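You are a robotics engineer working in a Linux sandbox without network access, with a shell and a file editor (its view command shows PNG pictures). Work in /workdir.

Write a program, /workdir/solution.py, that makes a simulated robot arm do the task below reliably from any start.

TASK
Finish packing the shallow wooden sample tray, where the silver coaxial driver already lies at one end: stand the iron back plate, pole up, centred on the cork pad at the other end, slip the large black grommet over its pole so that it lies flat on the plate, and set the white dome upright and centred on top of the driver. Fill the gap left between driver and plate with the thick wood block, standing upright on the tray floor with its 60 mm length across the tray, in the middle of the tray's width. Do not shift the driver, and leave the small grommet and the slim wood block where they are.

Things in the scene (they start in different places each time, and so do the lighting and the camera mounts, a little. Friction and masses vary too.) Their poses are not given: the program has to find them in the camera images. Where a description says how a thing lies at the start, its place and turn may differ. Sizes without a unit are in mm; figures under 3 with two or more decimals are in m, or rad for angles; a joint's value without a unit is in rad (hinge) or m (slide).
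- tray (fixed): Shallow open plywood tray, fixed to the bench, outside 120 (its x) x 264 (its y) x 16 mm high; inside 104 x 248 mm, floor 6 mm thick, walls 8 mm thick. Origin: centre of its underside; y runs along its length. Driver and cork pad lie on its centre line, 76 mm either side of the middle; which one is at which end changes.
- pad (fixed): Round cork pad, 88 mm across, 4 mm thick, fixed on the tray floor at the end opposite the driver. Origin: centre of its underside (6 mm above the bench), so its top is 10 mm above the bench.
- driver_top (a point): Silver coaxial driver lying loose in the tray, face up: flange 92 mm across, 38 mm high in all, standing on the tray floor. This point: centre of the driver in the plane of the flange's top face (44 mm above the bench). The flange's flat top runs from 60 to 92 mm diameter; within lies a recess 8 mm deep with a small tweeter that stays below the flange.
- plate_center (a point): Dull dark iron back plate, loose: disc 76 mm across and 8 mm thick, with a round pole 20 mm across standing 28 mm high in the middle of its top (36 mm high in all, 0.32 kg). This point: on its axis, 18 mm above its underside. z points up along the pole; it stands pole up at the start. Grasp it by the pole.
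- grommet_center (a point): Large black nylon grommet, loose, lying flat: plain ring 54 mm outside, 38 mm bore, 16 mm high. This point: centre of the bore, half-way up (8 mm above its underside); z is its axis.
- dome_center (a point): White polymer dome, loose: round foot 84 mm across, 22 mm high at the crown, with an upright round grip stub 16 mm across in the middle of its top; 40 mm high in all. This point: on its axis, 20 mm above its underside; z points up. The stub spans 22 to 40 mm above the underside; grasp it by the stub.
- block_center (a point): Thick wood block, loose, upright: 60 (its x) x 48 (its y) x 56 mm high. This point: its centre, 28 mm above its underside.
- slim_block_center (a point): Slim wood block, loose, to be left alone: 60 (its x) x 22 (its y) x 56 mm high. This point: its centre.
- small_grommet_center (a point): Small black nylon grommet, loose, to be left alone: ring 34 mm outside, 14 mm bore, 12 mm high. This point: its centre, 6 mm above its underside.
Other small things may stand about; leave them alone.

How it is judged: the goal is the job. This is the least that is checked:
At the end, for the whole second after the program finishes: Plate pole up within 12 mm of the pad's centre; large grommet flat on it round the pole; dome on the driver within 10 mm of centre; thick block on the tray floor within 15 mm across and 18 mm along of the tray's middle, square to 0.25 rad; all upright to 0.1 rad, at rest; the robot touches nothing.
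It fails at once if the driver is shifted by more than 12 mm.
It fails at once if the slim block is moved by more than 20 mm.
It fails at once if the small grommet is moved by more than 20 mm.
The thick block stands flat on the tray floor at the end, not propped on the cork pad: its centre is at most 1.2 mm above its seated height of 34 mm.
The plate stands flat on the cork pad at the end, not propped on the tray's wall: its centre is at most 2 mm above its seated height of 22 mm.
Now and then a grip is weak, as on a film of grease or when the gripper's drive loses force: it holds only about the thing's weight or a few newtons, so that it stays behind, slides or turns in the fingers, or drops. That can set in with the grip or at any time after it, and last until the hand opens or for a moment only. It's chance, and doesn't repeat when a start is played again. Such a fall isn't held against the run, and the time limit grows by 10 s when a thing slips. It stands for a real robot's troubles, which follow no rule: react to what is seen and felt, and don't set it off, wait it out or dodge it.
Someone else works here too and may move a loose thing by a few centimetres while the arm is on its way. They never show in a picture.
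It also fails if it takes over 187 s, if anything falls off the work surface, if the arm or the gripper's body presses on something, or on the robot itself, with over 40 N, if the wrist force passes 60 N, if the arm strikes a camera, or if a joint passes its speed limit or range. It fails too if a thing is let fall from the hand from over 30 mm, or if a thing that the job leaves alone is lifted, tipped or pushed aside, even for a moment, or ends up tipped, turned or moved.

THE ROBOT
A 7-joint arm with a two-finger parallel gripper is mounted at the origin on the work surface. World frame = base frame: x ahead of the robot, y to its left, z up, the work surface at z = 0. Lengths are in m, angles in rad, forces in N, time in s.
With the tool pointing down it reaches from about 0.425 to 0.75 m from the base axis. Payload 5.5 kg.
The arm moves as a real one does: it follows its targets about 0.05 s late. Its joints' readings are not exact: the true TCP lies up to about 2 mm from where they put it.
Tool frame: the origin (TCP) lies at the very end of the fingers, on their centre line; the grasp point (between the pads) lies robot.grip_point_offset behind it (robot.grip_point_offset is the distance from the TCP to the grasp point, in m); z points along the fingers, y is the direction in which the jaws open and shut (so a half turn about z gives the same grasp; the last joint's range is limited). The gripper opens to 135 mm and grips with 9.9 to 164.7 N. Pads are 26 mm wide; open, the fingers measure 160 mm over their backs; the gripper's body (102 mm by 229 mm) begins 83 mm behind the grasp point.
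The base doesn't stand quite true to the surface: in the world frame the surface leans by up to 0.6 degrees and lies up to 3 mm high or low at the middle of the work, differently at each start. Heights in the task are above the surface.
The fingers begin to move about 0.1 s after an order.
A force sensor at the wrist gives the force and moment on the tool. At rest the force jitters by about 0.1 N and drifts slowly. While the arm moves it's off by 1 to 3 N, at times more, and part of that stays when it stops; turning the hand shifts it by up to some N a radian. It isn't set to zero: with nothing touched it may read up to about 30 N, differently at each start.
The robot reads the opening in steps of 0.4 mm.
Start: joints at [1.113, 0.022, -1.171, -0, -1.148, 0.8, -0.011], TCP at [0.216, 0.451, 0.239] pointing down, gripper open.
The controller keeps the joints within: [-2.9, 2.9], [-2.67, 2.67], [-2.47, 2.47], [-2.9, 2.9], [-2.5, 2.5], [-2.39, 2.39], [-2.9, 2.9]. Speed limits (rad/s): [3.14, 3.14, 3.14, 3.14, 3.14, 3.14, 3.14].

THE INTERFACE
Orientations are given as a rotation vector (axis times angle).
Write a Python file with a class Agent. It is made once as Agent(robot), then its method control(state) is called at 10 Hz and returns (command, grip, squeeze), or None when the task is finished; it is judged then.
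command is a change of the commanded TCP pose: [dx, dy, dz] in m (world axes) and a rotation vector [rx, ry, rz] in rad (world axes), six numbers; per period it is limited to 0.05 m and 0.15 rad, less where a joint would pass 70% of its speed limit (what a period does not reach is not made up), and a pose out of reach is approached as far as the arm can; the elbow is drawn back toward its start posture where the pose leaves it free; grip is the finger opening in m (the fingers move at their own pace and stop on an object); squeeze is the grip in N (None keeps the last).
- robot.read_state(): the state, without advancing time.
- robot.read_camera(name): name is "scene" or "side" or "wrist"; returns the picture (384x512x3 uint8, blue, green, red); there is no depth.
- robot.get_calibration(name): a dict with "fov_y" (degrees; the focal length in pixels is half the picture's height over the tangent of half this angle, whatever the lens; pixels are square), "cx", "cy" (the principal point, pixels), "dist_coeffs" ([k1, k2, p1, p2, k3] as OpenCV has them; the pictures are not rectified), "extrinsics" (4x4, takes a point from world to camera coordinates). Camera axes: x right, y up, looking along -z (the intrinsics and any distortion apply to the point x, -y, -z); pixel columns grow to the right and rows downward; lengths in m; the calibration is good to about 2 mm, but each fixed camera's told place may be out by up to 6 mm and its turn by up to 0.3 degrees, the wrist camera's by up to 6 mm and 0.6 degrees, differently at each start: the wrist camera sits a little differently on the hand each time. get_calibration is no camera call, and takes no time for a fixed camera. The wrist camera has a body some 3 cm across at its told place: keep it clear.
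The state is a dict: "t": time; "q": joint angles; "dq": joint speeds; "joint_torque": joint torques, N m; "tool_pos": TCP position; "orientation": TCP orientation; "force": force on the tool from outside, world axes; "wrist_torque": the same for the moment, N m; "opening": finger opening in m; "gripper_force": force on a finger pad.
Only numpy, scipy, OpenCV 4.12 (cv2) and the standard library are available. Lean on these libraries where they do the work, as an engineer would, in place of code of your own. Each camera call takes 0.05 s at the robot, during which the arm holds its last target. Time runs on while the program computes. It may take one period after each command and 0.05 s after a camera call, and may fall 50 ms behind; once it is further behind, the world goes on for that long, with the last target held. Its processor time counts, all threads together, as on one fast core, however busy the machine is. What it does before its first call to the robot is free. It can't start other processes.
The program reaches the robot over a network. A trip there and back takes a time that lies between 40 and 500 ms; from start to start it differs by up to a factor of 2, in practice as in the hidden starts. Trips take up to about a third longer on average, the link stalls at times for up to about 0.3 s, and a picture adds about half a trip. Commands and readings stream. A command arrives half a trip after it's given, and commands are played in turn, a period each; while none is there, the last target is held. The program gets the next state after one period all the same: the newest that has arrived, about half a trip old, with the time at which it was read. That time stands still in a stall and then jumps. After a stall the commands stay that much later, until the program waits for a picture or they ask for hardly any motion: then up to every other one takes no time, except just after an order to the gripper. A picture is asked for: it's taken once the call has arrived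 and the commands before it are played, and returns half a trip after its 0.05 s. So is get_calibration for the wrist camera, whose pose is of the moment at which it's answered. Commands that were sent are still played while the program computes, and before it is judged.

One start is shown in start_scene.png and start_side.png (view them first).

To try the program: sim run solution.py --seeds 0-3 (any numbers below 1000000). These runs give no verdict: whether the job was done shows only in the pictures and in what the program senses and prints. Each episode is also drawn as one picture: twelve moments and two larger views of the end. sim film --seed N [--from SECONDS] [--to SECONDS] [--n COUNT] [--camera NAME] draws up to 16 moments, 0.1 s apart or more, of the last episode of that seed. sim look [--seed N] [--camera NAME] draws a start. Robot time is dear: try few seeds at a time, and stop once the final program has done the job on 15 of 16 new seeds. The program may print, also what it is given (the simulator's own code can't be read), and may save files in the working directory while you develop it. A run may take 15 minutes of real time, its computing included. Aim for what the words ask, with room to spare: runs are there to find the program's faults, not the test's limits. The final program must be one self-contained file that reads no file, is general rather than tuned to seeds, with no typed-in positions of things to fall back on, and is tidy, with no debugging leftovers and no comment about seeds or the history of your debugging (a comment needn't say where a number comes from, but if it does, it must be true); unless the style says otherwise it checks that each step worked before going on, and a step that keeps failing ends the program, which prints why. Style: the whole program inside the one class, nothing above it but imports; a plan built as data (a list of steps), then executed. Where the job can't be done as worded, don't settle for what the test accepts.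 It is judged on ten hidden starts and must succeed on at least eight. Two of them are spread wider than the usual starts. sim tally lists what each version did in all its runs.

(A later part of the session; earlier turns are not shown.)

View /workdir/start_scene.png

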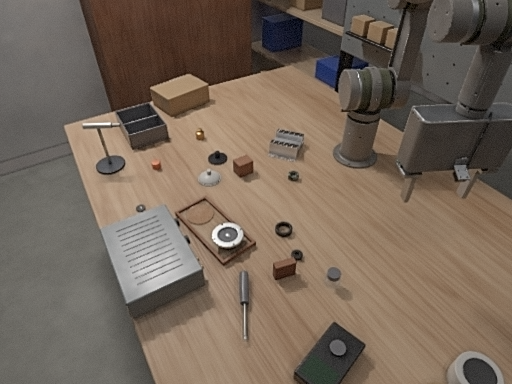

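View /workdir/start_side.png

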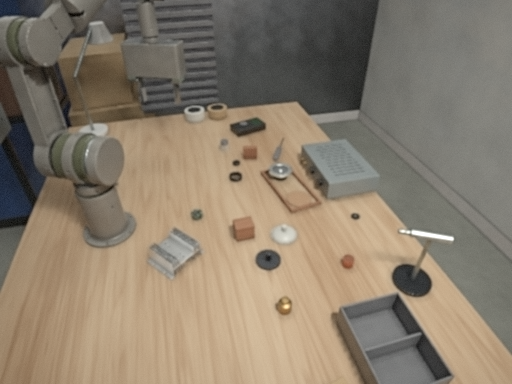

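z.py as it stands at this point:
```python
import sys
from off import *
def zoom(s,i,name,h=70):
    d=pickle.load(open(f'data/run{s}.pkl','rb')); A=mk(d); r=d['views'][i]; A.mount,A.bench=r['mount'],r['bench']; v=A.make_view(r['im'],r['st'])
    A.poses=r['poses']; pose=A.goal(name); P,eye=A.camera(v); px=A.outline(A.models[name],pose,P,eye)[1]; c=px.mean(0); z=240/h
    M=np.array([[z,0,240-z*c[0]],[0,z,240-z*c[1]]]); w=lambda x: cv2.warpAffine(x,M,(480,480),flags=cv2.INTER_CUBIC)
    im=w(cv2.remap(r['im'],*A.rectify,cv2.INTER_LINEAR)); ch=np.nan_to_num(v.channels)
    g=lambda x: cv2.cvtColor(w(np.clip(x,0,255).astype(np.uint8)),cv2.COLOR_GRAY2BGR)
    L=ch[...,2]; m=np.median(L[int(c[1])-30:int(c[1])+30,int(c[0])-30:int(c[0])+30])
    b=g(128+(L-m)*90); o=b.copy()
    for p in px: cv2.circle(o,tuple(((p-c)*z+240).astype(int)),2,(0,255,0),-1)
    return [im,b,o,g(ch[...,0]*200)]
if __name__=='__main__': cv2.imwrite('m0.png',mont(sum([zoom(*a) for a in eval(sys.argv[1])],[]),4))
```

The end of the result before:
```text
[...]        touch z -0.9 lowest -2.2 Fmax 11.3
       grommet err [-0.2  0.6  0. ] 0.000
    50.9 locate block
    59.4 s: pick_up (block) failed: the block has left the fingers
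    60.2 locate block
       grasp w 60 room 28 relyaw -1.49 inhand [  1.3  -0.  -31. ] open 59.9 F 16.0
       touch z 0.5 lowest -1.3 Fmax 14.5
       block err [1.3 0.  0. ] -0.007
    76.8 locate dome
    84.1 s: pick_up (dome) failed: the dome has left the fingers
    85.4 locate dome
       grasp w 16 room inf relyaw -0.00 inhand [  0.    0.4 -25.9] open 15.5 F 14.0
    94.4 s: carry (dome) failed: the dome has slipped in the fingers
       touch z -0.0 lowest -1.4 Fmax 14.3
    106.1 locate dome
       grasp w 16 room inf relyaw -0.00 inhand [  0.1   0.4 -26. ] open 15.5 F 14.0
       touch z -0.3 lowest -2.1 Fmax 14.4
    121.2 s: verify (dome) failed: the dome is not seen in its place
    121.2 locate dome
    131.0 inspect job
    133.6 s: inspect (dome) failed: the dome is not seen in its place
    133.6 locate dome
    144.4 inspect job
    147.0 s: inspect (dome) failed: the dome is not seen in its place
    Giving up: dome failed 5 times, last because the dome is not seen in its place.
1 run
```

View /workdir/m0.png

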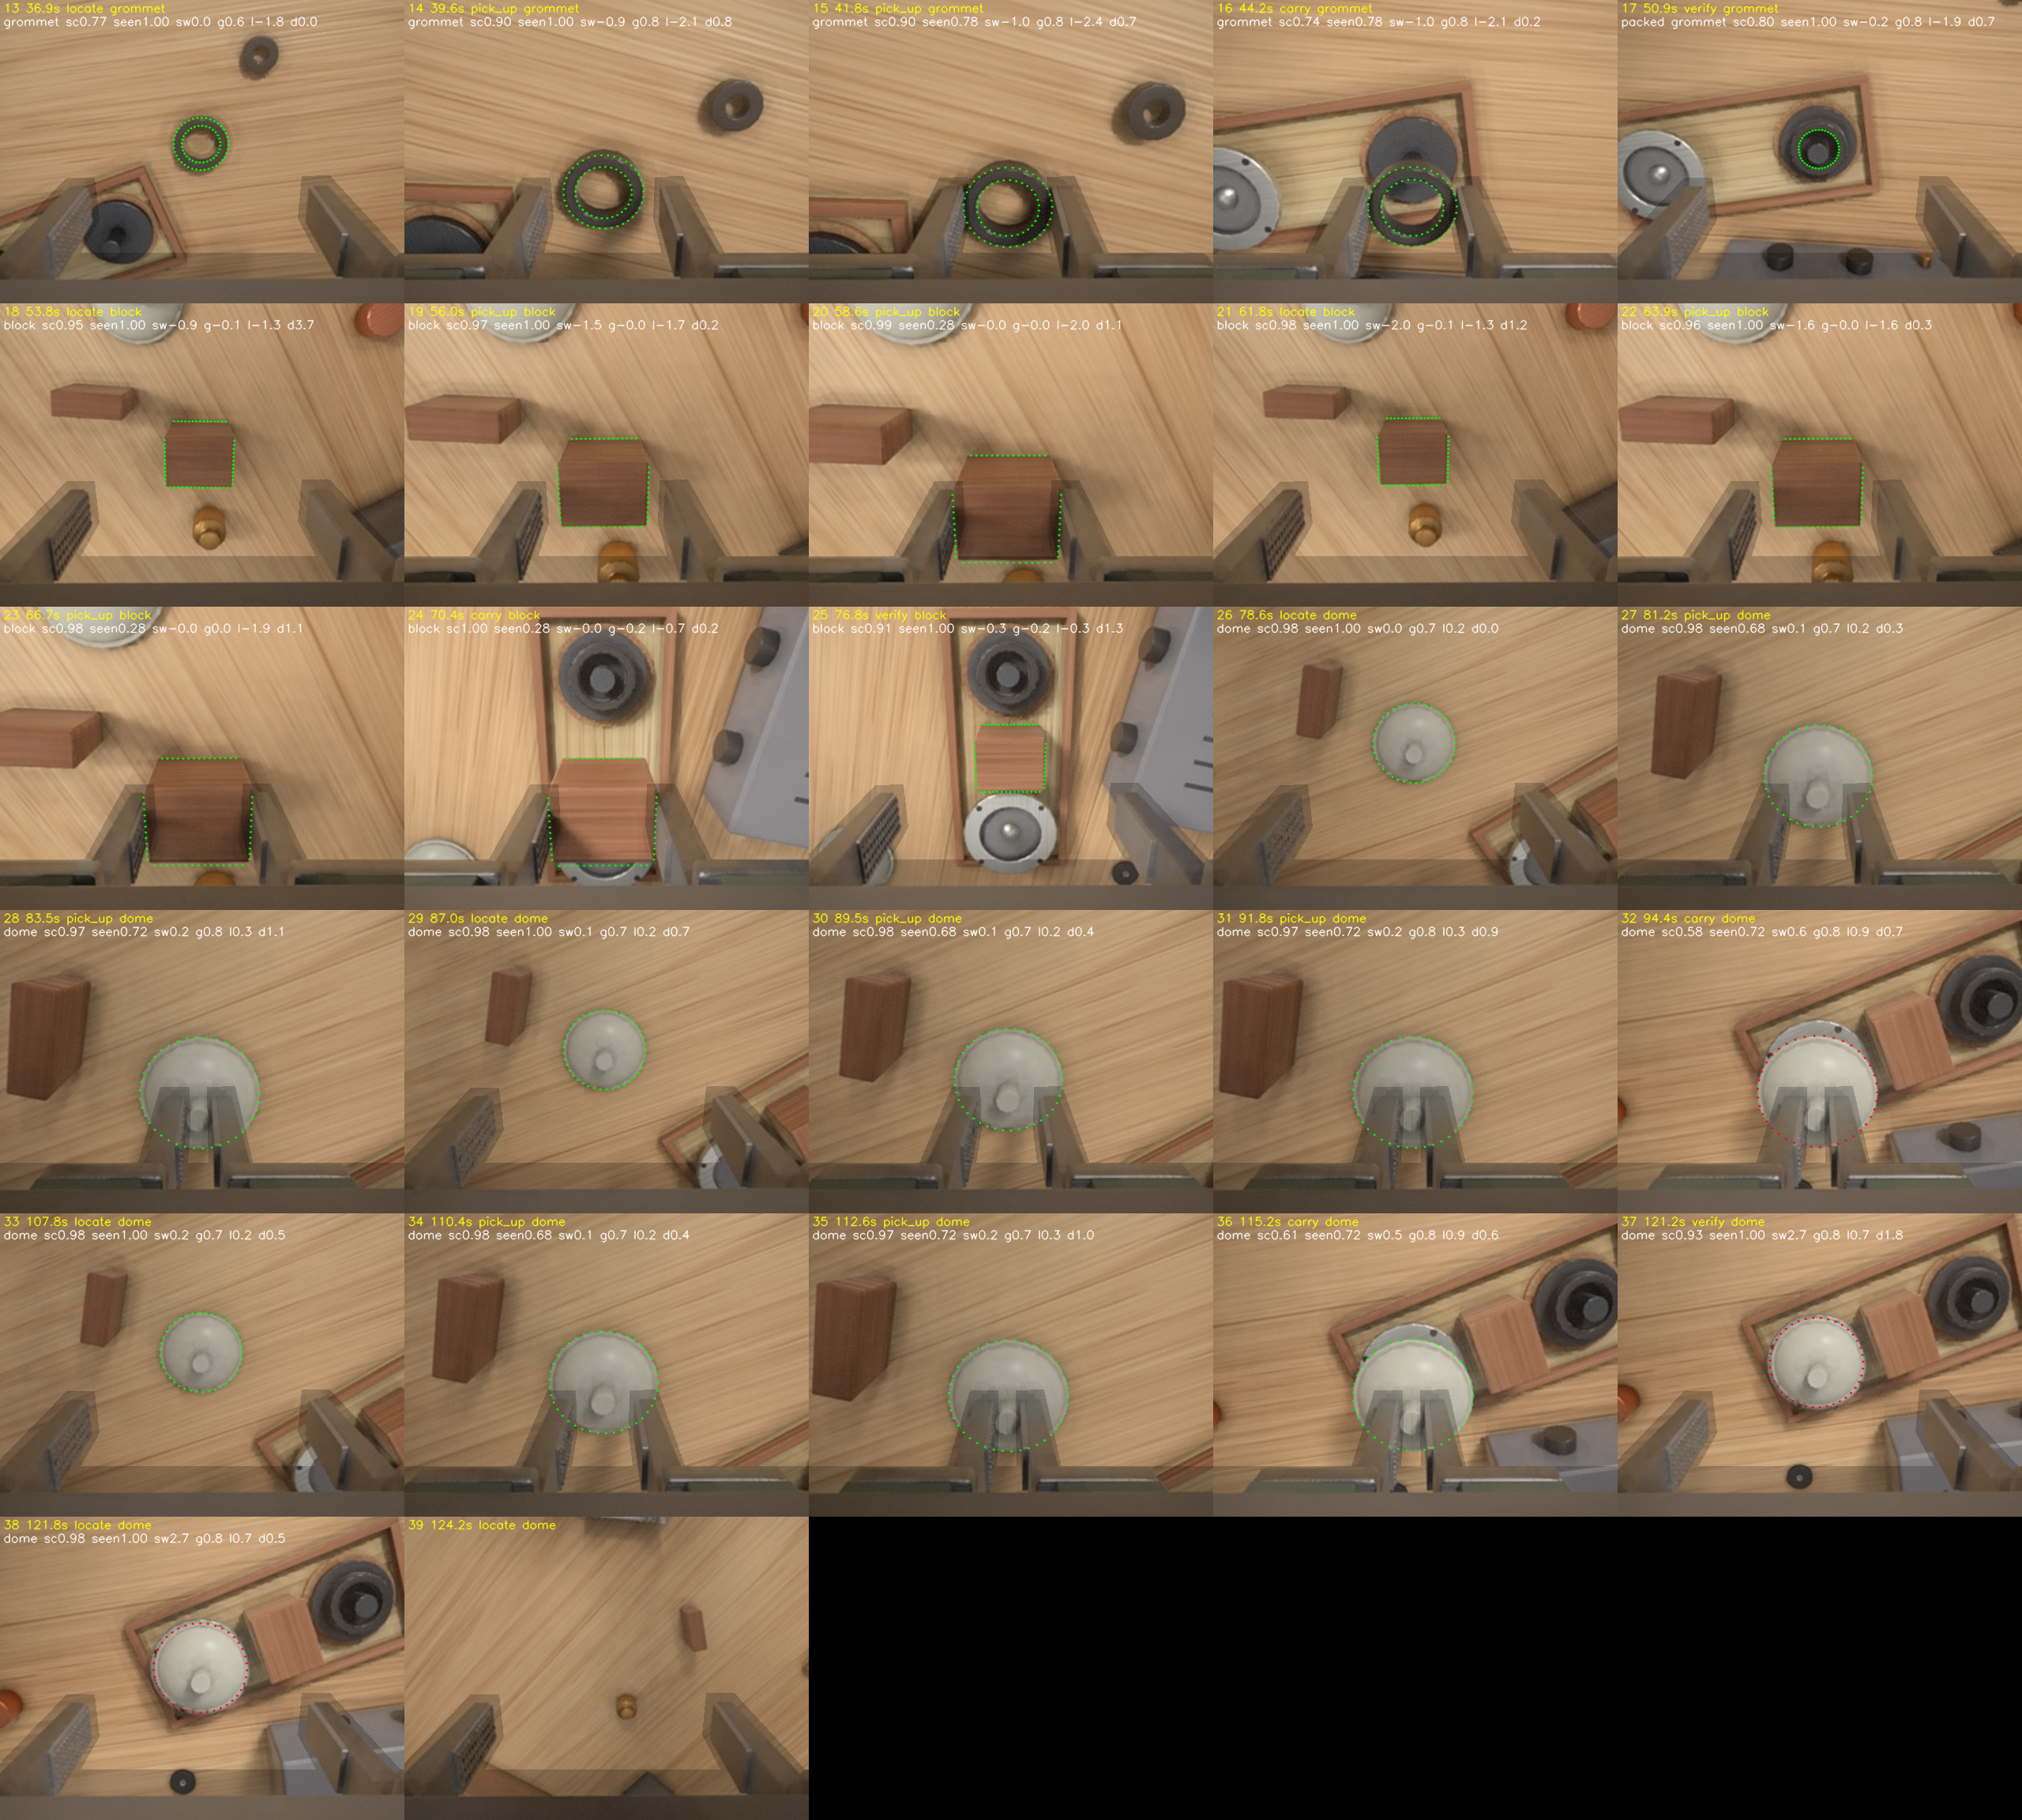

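```bash
cd /workdir; python3 z.py "[(1,37,'dome'),(1,41,'dome',45),(1,44,'dome'),(1,36,'dome',100)]"; cat > lg.py <<'E'
import sys,pickle,numpy as np
np.set_printoptions(precision=1,suppress=True,linewidth=170)
d=pickle.load(open(f'data/run{sys.argv[1]}.pkl','rb'))
for a,b in zip(sys.argv[2::2],sys.argv[3::2]):
  for st,step,c,g in d['log']:
    if float(a)<=st['t']<=float(b): print('%.2f'%st['t'],step,st['tool_pos']*1e3,c*1e3,st['force'],'open %.1f/%.0f F %.1f'%(st['opening']*1e3,g*1e3,st['gripper_force']),'dq %.2f'%abs(st['dq']).max())
  print()
print([(round(st['t'],1),step,int(abs(st['dq']).argmax()),round(float(abs(st['dq']).max()),2)) for st,step,c,g in d['log'] if abs(st['dq']).max()>1.7])
E
python3 lg.py 1 57.3 60 82.5 85 44 49.5
```

View /workdir/m0.png

```text
57.39 pick_up block [ 487.4 -338.3   36.2] [ 487.5 -338.2   34.1] [ 0.7 -6.2 -2.9] open 76.2/45 F 0.0 dq 0.03
57.43 pick_up block [ 487.4 -338.3   35.3] [ 487.5 -338.2   34.1] [ 0.5 -5.9 -2.9] open 76.2/45 F 0.0 dq 0.03
57.58 pick_up block [ 487.4 -338.3   34.1] [ 487.5 -338.2   34.1] [ 0.4 -5.8 -3. ] open 76.2/45 F 0.0 dq 0.00
57.65 pick_up block [ 487.4 -338.3   34.1] [ 487.5 -338.2   34.1] [ 0.3 -5.8 -2.7] open 73.5/45 F 0.0 dq 0.00
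57.77 pick_up block [ 487.4 -338.3   34.1] [ 487.5 -338.2   34.1] [ 0.6 -5.9 -2.6] open 59.9/45 F 16.0 dq 0.00
57.85 pick_up block [ 487.4 -338.3   34.1] [ 487.5 -338.2   34.1] [ 0.7 -6.  -2.5] open 59.9/45 F 16.0 dq 0.00
57.97 pick_up block [ 487.6 -338.1   34.1] [ 487.5 -338.2   34.1] [ 0.2 -6.  -2.5] open 59.9/45 F 3.6 dq 0.02
58.09 pick_up block [ 487.8 -337.7   34.1] [ 487.5 -338.2   34.1] [-0.1 -6.1 -2.7] open 59.9/45 F 2.9 dq 0.00
58.17 pick_up block [ 487.8 -337.7   34.1] [ 487.5 -338.2   34.1] [ 0.  -6.1 -2.7] open 59.9/45 F 2.9 dq 0.00
58.28 pick_up block [ 487.8 -337.7   34.1] [ 487.5 -338.2   34.1] [-0.1 -6.  -2.7] open 59.9/45 F 2.9 dq 0.00
58.77 pick_up block [ 487.8 -337.7   34.1] [ 487.5 -338.1   37. ] [ 0.1 -6.  -2.9] open 59.9/45 F 2.9 dq 0.00
58.84 pick_up block [ 487.8 -337.7   34.1] [ 487.6 -338.1   44.9] [ 0.1 -6.1 -2.9] open 59.9/45 F 2.9 dq 0.00
58.97 pick_up block [ 487.8 -337.7   34.1] [ 487.7 -338.    56.2] [ 0.  -6.  -2.8] open 59.9/45 F 2.9 dq 0.00
59.07 pick_up block [ 488.2 -338.    35.1] [ 487.8 -337.8   69.6] [-0.6 -6.2 -4.7] open 59.9/45 F 2.9 dq 0.08
59.15 pick_up block [ 488.2 -338.    41.2] [ 487.9 -337.7   83.7] [ 0.9 -6.1 -4.9] open 59.9/45 F 2.9 dq 0.19
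59.15 pick_up block [ 488.2 -338.    41.2] [ 488.  -337.6   97.1] [ 0.9 -6.1 -4.9] open 59.9/45 F 2.9 dq 0.19
59.36 pick_up block [ 488.5 -338.2   68.2] [ 488.1 -337.4  108.4] [ 0.5 -6.2 -0.3] open 46.4/45 F 0.0 dq 0.04
59.48 pick_up block [ 487.8 -337.7   75.1] [ 488.1 -337.4  108.4] [ 0.7 -5.9 -4.8] open 45.2/74 F 0.0 dq 0.23
59.57 pick_up block [ 487.8 -337.7   89.2] [ 488.1 -337.4  108.4] [ 1.  -5.8 -3. ] open 44.9/74 F 0.0 dq 0.24
59.65 pick_up block [ 488.3 -338.   100.8] [ 488.1 -337.4  108.4] [ 0.7 -6.1 -2.5] open 44.9/74 F 0.0 dq 0.21
59.77 pick_up block [ 488.5 -338.2  109.8] [ 488.1 -337.4  108.4] [ 0.1 -6.4 -1.8] open 44.9/74 F 0.0 dq 0.01
59.85 pick_up block [ 488.4 -338.1  109.7] [ 488.1 -337.4  112. ] [ 0.  -6.3 -3.9] open 53.2/74 F 0.0 dq 0.00
59.96 pick_up block [ 488.4 -338.1  109.8] [ 488.1 -337.4  120.6] [ 0.4 -6.6 -3.6] open 70.5/74 F 0.0 dq 0.00

82.58 pick_up dome [ 509.5 -187.7   28.4] [ 509.2 -188.1   28.5] [-0.2 -7.3 -3. ] open 15.5/1 F 14.0 dq 0.00
82.62 pick_up dome [ 509.5 -187.7   28.4] [ 509.2 -188.1   28.5] [-0.1 -7.3 -3.2] open 15.5/1 F 14.0 dq 0.00
82.62 pick_up dome [ 509.5 -187.7   28.4] [ 509.2 -188.1   28.5] [-0.1 -7.3 -3.2] open 15.5/1 F 14.0 dq 0.00
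82.84 pick_up dome [ 509.7 -187.7   28.5] [ 509.2 -188.1   28.5] [-0.1 -7.  -3. ] open 15.8/1 F 2.1 dq 0.00
82.92 pick_up dome [ 509.7 -187.8   28.5] [ 509.2 -188.1   28.5] [-0.  -7.1 -2.9] open 15.8/1 F 2.1 dq 0.00
83.08 pick_up dome [ 509.9 -187.8   28.5] [ 509.2 -188.1   28.5] [ 0.1 -7.2 -3.1] open 15.8/1 F 2.1 dq 0.00
83.58 pick_up dome [ 509.5 -187.7   28. ] [ 509.2 -188.1   31.4] [ 0.2 -7.2 -3.1] open 15.8/1 F 2.1 dq 0.00
83.61 pick_up dome [ 509.5 -187.7   28. ] [ 509.3 -188.    39.2] [ 0.3 -7.  -3.2] open 15.8/1 F 2.1 dq 0.00
83.78 pick_up dome [ 509.5 -187.7   28. ] [ 509.4 -187.9   50.4] [ 0.4 -7.1 -3.1] open 15.8/1 F 2.1 dq 0.00
83.88 pick_up dome [ 508.9 -187.5   28.1] [ 509.5 -187.8   63.8] [ 0.9 -7.7 -4.4] open 15.8/1 F 2.1 dq 0.08
83.97 pick_up dome [ 508.  -187.1   32.6] [ 509.6 -187.7   77.8] [ 0.4 -6.9 -4.4] open 15.8/1 F 2.1 dq 0.14
84.08 pick_up dome [ 508.5 -187.3   46.4] [ 509.7 -187.5   91.1] [ 0.6 -7.1 -3.3] open 5.3/1 F 0.0 dq 0.21
84.16 pick_up dome [ 509.2 -187.6   59. ] [ 509.7 -187.5   91.1] [ 0.6 -6.9 -2.9] open 1.9/30 F 0.0 dq 0.23
84.24 pick_up dome [ 509.6 -187.7   71.8] [ 509.7 -187.5   91.1] [-0.2 -7.1 -2.6] open 1.1/30 F 0.0 dq 0.24
84.34 pick_up dome [ 509.9 -187.8   86.2] [ 509.7 -187.5   91.1] [-0.1 -7.5 -3.2] open 1.1/30 F 0.0 dq 0.23
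84.47 pick_up dome [ 510.3 -188.    92.4] [ 509.7 -187.5   91.1] [ 0.5 -7.5 -3.1] open 4.1/30 F 0.0 dq 0.00
84.57 pick_up dome [ 510.2 -188.    92.3] [ 509.7 -187.5   91.1] [-0.  -7.2 -3.6] open 19.6/30 F 0.0 dq 0.00
84.62 pick_up dome [ 510.3 -188.    92.4] [ 509.7 -187.5   91.1] [-0.  -7.3 -3.2] open 27.1/30 F 0.0 dq 0.00
84.78 pick_up dome [ 510.3 -188.    92.4] [ 509.7 -187.5   91.1] [ 0.3 -7.3 -3.2] open 29.8/30 F 0.0 dq 0.00
84.87 pick_up dome [ 510.3 -188.    92.4] [ 509.8 -187.5   94.9] [ 0.2 -7.3 -2.9] open 30.2/30 F 0.0 dq 0.00
84.97 pick_up dome [ 510.3 -188.    92.4] [ 509.8 -187.5  104.4] [ 0.4 -7.3 -3. ] open 30.2/30 F 0.0 dq 0.00

44.35 set_down grommet [632.3  52.4  91.8] [632.4  52.2  90.3] [ 0.3 -7.6 -3.1] open 53.9/39 F 14.0 dq 0.00
44.45 set_down grommet [632.3  52.4  91.8] [632.4  52.2  86.9] [ 0.4 -7.6 -3. ] open 53.9/39 F 14.0 dq 0.00
44.53 set_down grommet [632.3  52.4  91.8] [632.4  52.2  81.7] [ 0.6 -7.6 -3.2] open 53.9/39 F 14.0 dq 0.01
44.65 set_down grommet [632.4  52.4  91.3] [632.4  52.2  75.2] [ 0.5 -7.6 -3.4] open 53.9/39 F 14.0 dq 0.02
44.75 set_down grommet [632.2  52.4  88.3] [632.3  52.1  67.8] [ 0.2 -7.6 -3.2] open 53.9/39 F 14.0 dq 0.11
44.85 set_down grommet [632.6  52.5  81.5] [632.3  52.1  60. ] [ 1.  -8.2 -3.2] open 53.9/39 F 14.0 dq 0.13
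44.95 set_down grommet [632.4  52.   73.6] [632.3  52.1  52.2] [ 0.8 -7.8 -3.4] open 53.9/39 F 14.0 dq 0.13
45.03 set_down grommet [632.3  51.5  66.7] [632.3  52.1  44.9] [ 0.7 -7.6 -3.8] open 53.9/39 F 14.0 dq 0.13
45.08 set_down grommet [632.2  51.5  62.6] [632.3  52.1  38.4] [-0.2 -7.2 -3.6] open 53.9/39 F 14.0 dq 0.13
45.26 set_down grommet [632.2  51.5  48.7] [632.3  52.   33.2] [ 0.5 -7.3 -3.1] open 53.9/39 F 14.0 dq 0.11
45.35 set_down grommet [632.2  51.5  42.2] [632.3  52.   29.8] [ 0.9 -7.4 -3.3] open 53.9/39 F 14.0 dq 0.10
45.45 set_down grommet [632.2  51.5  36.2] [632.3  52.   28.5] [ 0.5 -7.6 -3.3] open 53.9/39 F 14.0 dq 0.08
45.56 set_down grommet [632.1  51.5  32.1] [632.3  52.   28.5] [ 0.6 -7.7 -3. ] open 53.9/39 F 14.0 dq 0.04
45.64 set_down grommet [632.3  51.5  29.8] [632.3  52.   28.5] [ 0.7 -7.7 -4.2] open 53.9/39 F 14.0 dq 0.03
45.73 set_down grommet [632.3  51.5  28.6] [632.3  52.   28.5] [ 0.4 -8.1 -4. ] open 53.9/39 F 14.0 dq 0.01
45.83 set_down grommet [632.2  51.7  28.5] [632.3  52.   28.5] [ 0.4 -7.8 -3.5] open 53.9/39 F 14.0 dq 0.01
45.92 set_down grommet [632.2  52.   28.5] [632.3  52.   28.2] [ 0.4 -7.7 -3.3] open 53.9/39 F 14.0 dq 0.00
46.05 set_down grommet [632.2  52.1  28.5] [632.3  52.   27.9] [ 0.2 -7.6 -3.3] open 53.9/39 F 14.0 dq 0.00
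46.13 set_down grommet [632.2  52.1  28.5] [632.3  52.   27.6] [ 0.1 -7.7 -3.4] open 53.9/39 F 14.0 dq 0.00
46.18 set_down grommet [632.2  52.1  28.5] [632.3  52.   27.3] [ 0.2 -7.8 -3.4] open 53.9/39 F 14.0 dq 0.00
46.34 set_down grommet [632.9  52.2  28.5] [632.3  52.   27. ] [ 0.4 -7.7 -3.5] open 53.9/39 F 14.0 dq 0.02
46.42 set_down grommet [633.1  52.2  28.5] [632.3  52.   26.7] [ 0.4 -7.6 -3.2] open 53.9/39 F 14.0 dq 0.00
46.56 set_down grommet [632.8  52.2  27.7] [632.3  52.   26.4] [ 0.3 -7.9 -3.3] open 53.9/39 F 14.0 dq 0.00
46.65 set_down grommet [632.2  52.1  27. ] [632.3  52.   26.1] [ 0.3 -8.  -3.6] open 53.9/39 F 14.0 dq 0.01
46.76 set_down grommet [632.5  52.2  26.6] [632.3  52.   25.8] [ 0.8 -7.7 -3.4] open 53.9/39 F 14.0 dq 0.02
46.86 set_down grommet [632.6  52.2  26.4] [632.3  52.   25.5] [ 0.6 -7.5 -3.3] open 53.9/39 F 14.0 dq 0.00
46.95 set_down grommet [632.5  52.2  26.2] [632.3  52.   25.2] [ 0.6 -7.4 -3.4] open 53.9/39 F 14.0 dq 0.00
47.05 set_down grommet [632.4  52.1  25.9] [632.3  52.   24.9] [ 0.6 -7.6 -3.3] open 53.9/39 F 14.0 dq 0.00
47.15 set_down grommet [632.3  52.1  25.6] [632.3  52.   24.6] [ 0.6 -7.6 -3.4] open 53.9/39 F 14.0 dq 0.00
47.25 set_down grommet [632.3  52.1  25.3] [632.3  52.   24.3] [ 0.5 -7.4 -3.3] open 53.9/39 F 14.0 dq 0.00
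47.35 set_down grommet [632.2  52.1  25. ] [632.3  52.   24. ] [ 0.4 -7.7 -3.3] open 53.9/39 F 14.0 dq 0.00
47.45 set_down grommet [632.2  52.1  24.7] [632.3  52.   23.7] [ 0.3 -7.7 -3.2] open 53.9/39 F 14.0 dq 0.00
47.53 set_down grommet [632.2  52.1  24.5] [632.3  52.   23.4] [ 0.5 -7.6 -3.2] open 53.9/39 F 14.0 dq 0.00
47.65 set_down grommet [632.1  52.1  24.1] [632.3  52.   23.1] [ 0.6 -7.7 -3.2] open 53.9/39 F 14.0 dq 0.01
47.73 set_down grommet [632.1  52.1  23.9] [632.2  52.   22.8] [ 0.6 -7.6 -3.2] open 53.9/39 F 14.0 dq 0.00
47.86 set_down grommet [632.1  52.1  23.7] [632.2  52.   22.5] [-0.1 -7.4  0.5] open 53.9/39 F 14.0 dq 0.00
47.92 set_down grommet [632.1  52.1  23.7] [632.2  52.   22.5] [-0.5 -7.5  2.4] open 53.9/68 F 14.0 dq 0.00
48.04 set_down grommet [632.1  52.1  23.6] [632.2  52.   22.5] [-1.1 -7.3  6. ] open 53.9/68 F 14.0 dq 0.00
48.12 set_down grommet [632.1  52.1  23.6] [632.2  52.   22.5] [-1.8 -7.5  8. ] open 53.9/68 F 14.0 dq 0.00
48.26 set_down grommet [632.2  52.1  23.3] [632.2  52.   22.5] [ 0.3 -7.6 -2.1] open 56.9/68 F 0.0 dq 0.03
48.35 set_down grommet [632.   52.1  22.5] [632.2  52.   22.5] [ 0.6 -7.6 -3. ] open 66.4/68 F 0.0 dq 0.00
48.43 set_down grommet [631.9  52.1  22.3] [632.2  52.   22.5] [ 0.7 -7.5 -2.8] open 67.9/68 F 0.0 dq 0.00
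48.54 set_down grommet [631.9  52.1  22.3] [632.3  52.   26.6] [ 0.7 -7.5 -2.6] open 67.9/68 F 0.0 dq 0.00
48.65 set_down grommet [631.9  52.1  22.3] [632.3  52.1  37.5] [ 0.8 -7.5 -2.8] open 67.9/68 F 0.0 dq 0.00
48.76 set_down grommet [631.9  52.1  22.3] [632.3  52.1  53.3] [ 0.7 -7.5 -2.7] open 67.9/68 F 0.0 dq 0.00
48.85 set_down grommet [631.9  52.1  22.3] [632.3  52.1  72. ] [ 0.4 -7.6 -3.8] open 67.9/68 F 0.0 dq 0.02
48.94 set_down grommet [633.   52.2  27.5] [632.4  52.2  91.6] [ 0.9 -8.  -5.1] open 67.9/68 F 0.0 dq 0.20
49.05 set_down grommet [631.4  52.1  44.8] [632.4  52.2 110.3] [ 0.5 -7.6 -3.7] open 67.9/68 F 0.0 dq 0.28
49.14 set_down grommet [632.3  52.1  64.5] [632.5  52.3 126.1] [ 0.7 -8.2 -2.7] open 67.9/68 F 0.0 dq 0.32
49.26 set_down grommet [633.2  52.2  89.2] [632.5  52.3 137. ] [ 1.1 -7.8 -2.9] open 67.9/68 F 0.0 dq 0.33
49.31 set_down grommet [633.4  52.2  99. ] [632.5  52.3 141.1] [ 1.6 -7.8 -3.3] open 67.9/68 F 0.0 dq 0.32
49.39 verify grommet [633.5  52.2 113.9] [632.6  52.6 141.1] [ 0.9 -7.8 -2.8] open 67.9/135 F 0.0 dq 0.29

[(13.4, 'study_tray tray', 5, 1.78), (13.4, 'study_tray tray', 5, 2.02), (13.6, 'study_tray tray', 5, 2.08), (16.5, 'study_tray tray', 4, 2.14), (16.6, 'study_tray tray', 4, 2.06), (16.6, 'study_tray tray', 5, 1.86)]
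```

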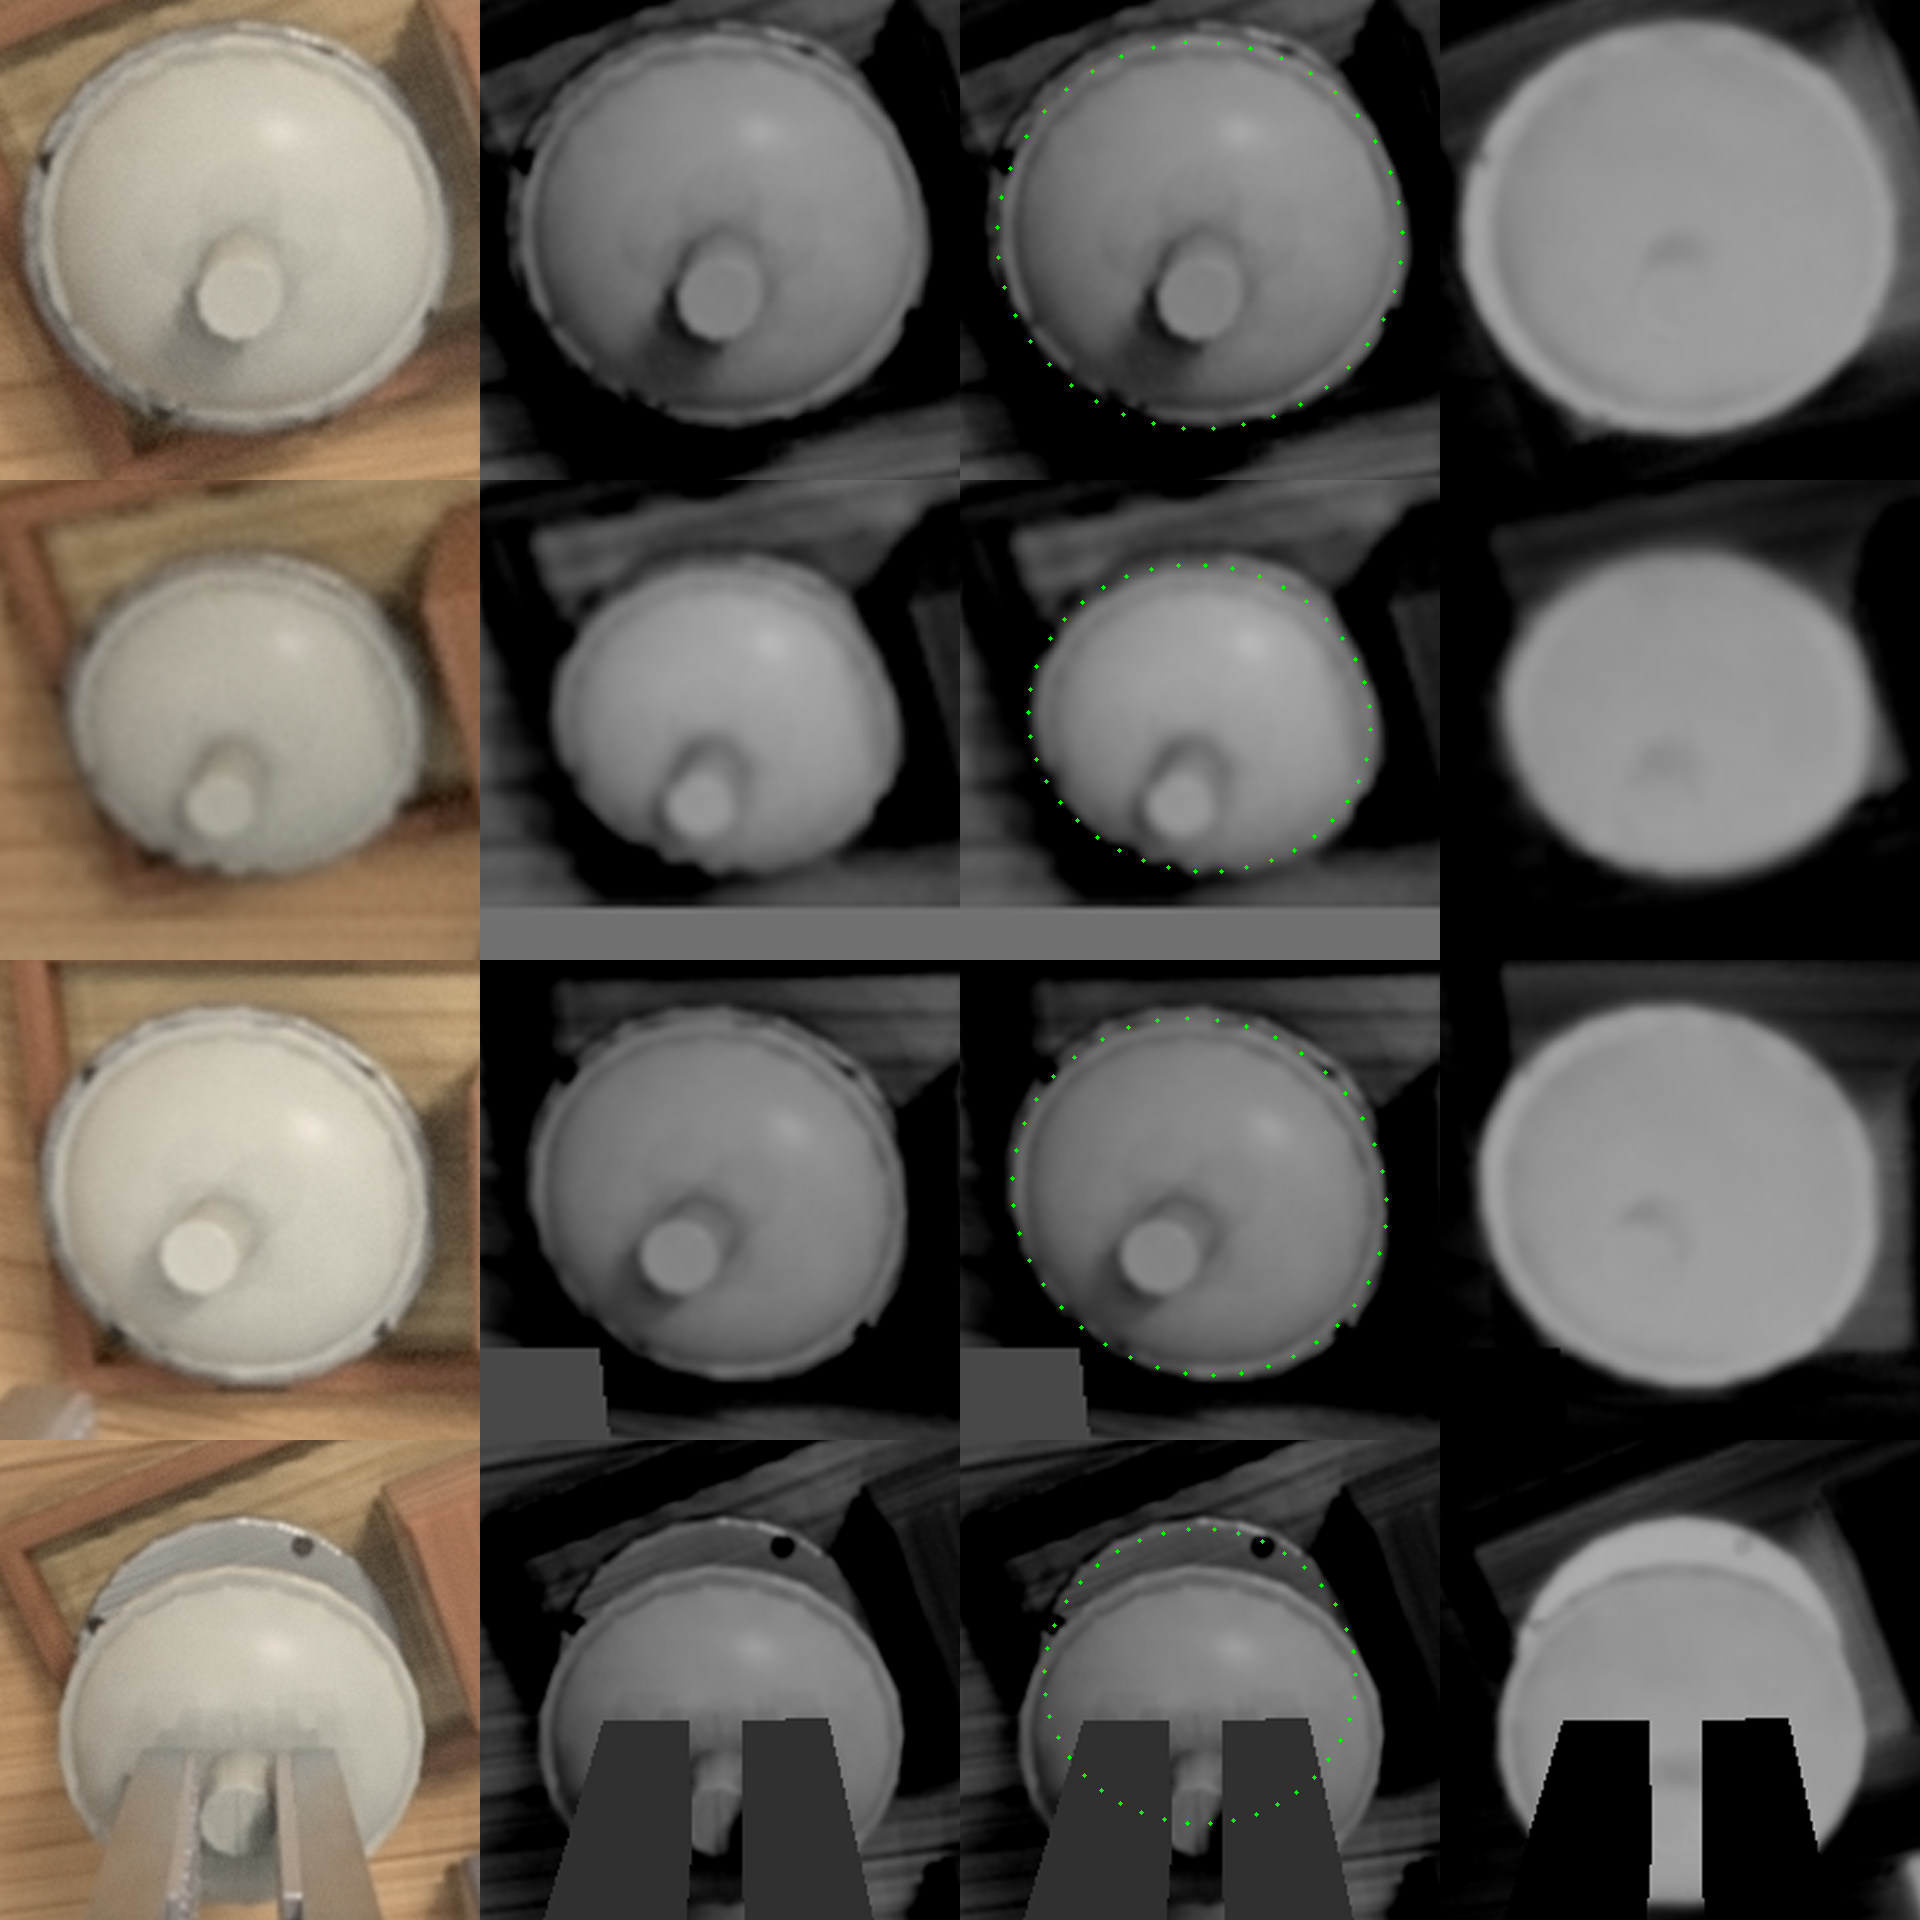

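```bash
cd /workdir; python3 - <<'E'
import pickle,glob,cv2,numpy as np
np.set_printoptions(precision=3,suppress=True)
d=pickle.load(open(glob.glob('data/p0*')[0],'rb'))
def ray(c,u,v):
    k=d['cal'][c]; f=192/np.tan(np.radians(k['fov_y'])/2); K=np.array([[f,0,k['cx']],[0,f,k['cy']],[0,0,1]])
    x,y=cv2.undistortPoints(np.array([[[u,v]]],float),K,k['dist_coeffs'])[0,0]; T=np.linalg.inv(k['extrinsics']); r=T[:3,:3]@[x,-y,-1]; return T[:3,3],r/np.linalg.norm(r)
def tri(a,b):
    (p,r),(q,s)=ray('scene',*a),ray('side',*b); t=np.linalg.lstsq(np.c_[r,-s],q-p,rcond=None)[0]; return (p+t[0]*r+q+t[1]*s)/2, np.linalg.norm(p+t[0]*r-q-t[1]*s).round(3)
print('mic tip',tri((128,120),(402,228)),'mic end',tri((91,120),(456,235)),'mic base',tri((118,157),(414,278)))
print('jar lid',tri((331,274),(223,140)))
print('amp top corner',tri((169,202),(329,175)),tri((204,270),(303,143)))
print('brass',tri((209,122),(282,306)))
E
```

```text
mic tip (array([ 0.766, -0.397,  0.173]), np.float64(0.008)) mic end (array([ 0.881, -0.456,  0.175]), np.float64(0.006)) mic base (array([ 0.834, -0.434,  0.005]), np.float64(0.007))
jar lid (array([0.453, 0.391, 0.05 ]), np.float64(0.008))
amp top corner (array([ 0.752, -0.025,  0.09 ]), np.float64(0.006)) (array([0.753, 0.236, 0.077]), np.float64(0.014))
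brass (array([ 0.447, -0.444,  0.038]), np.float64(0.009))
```

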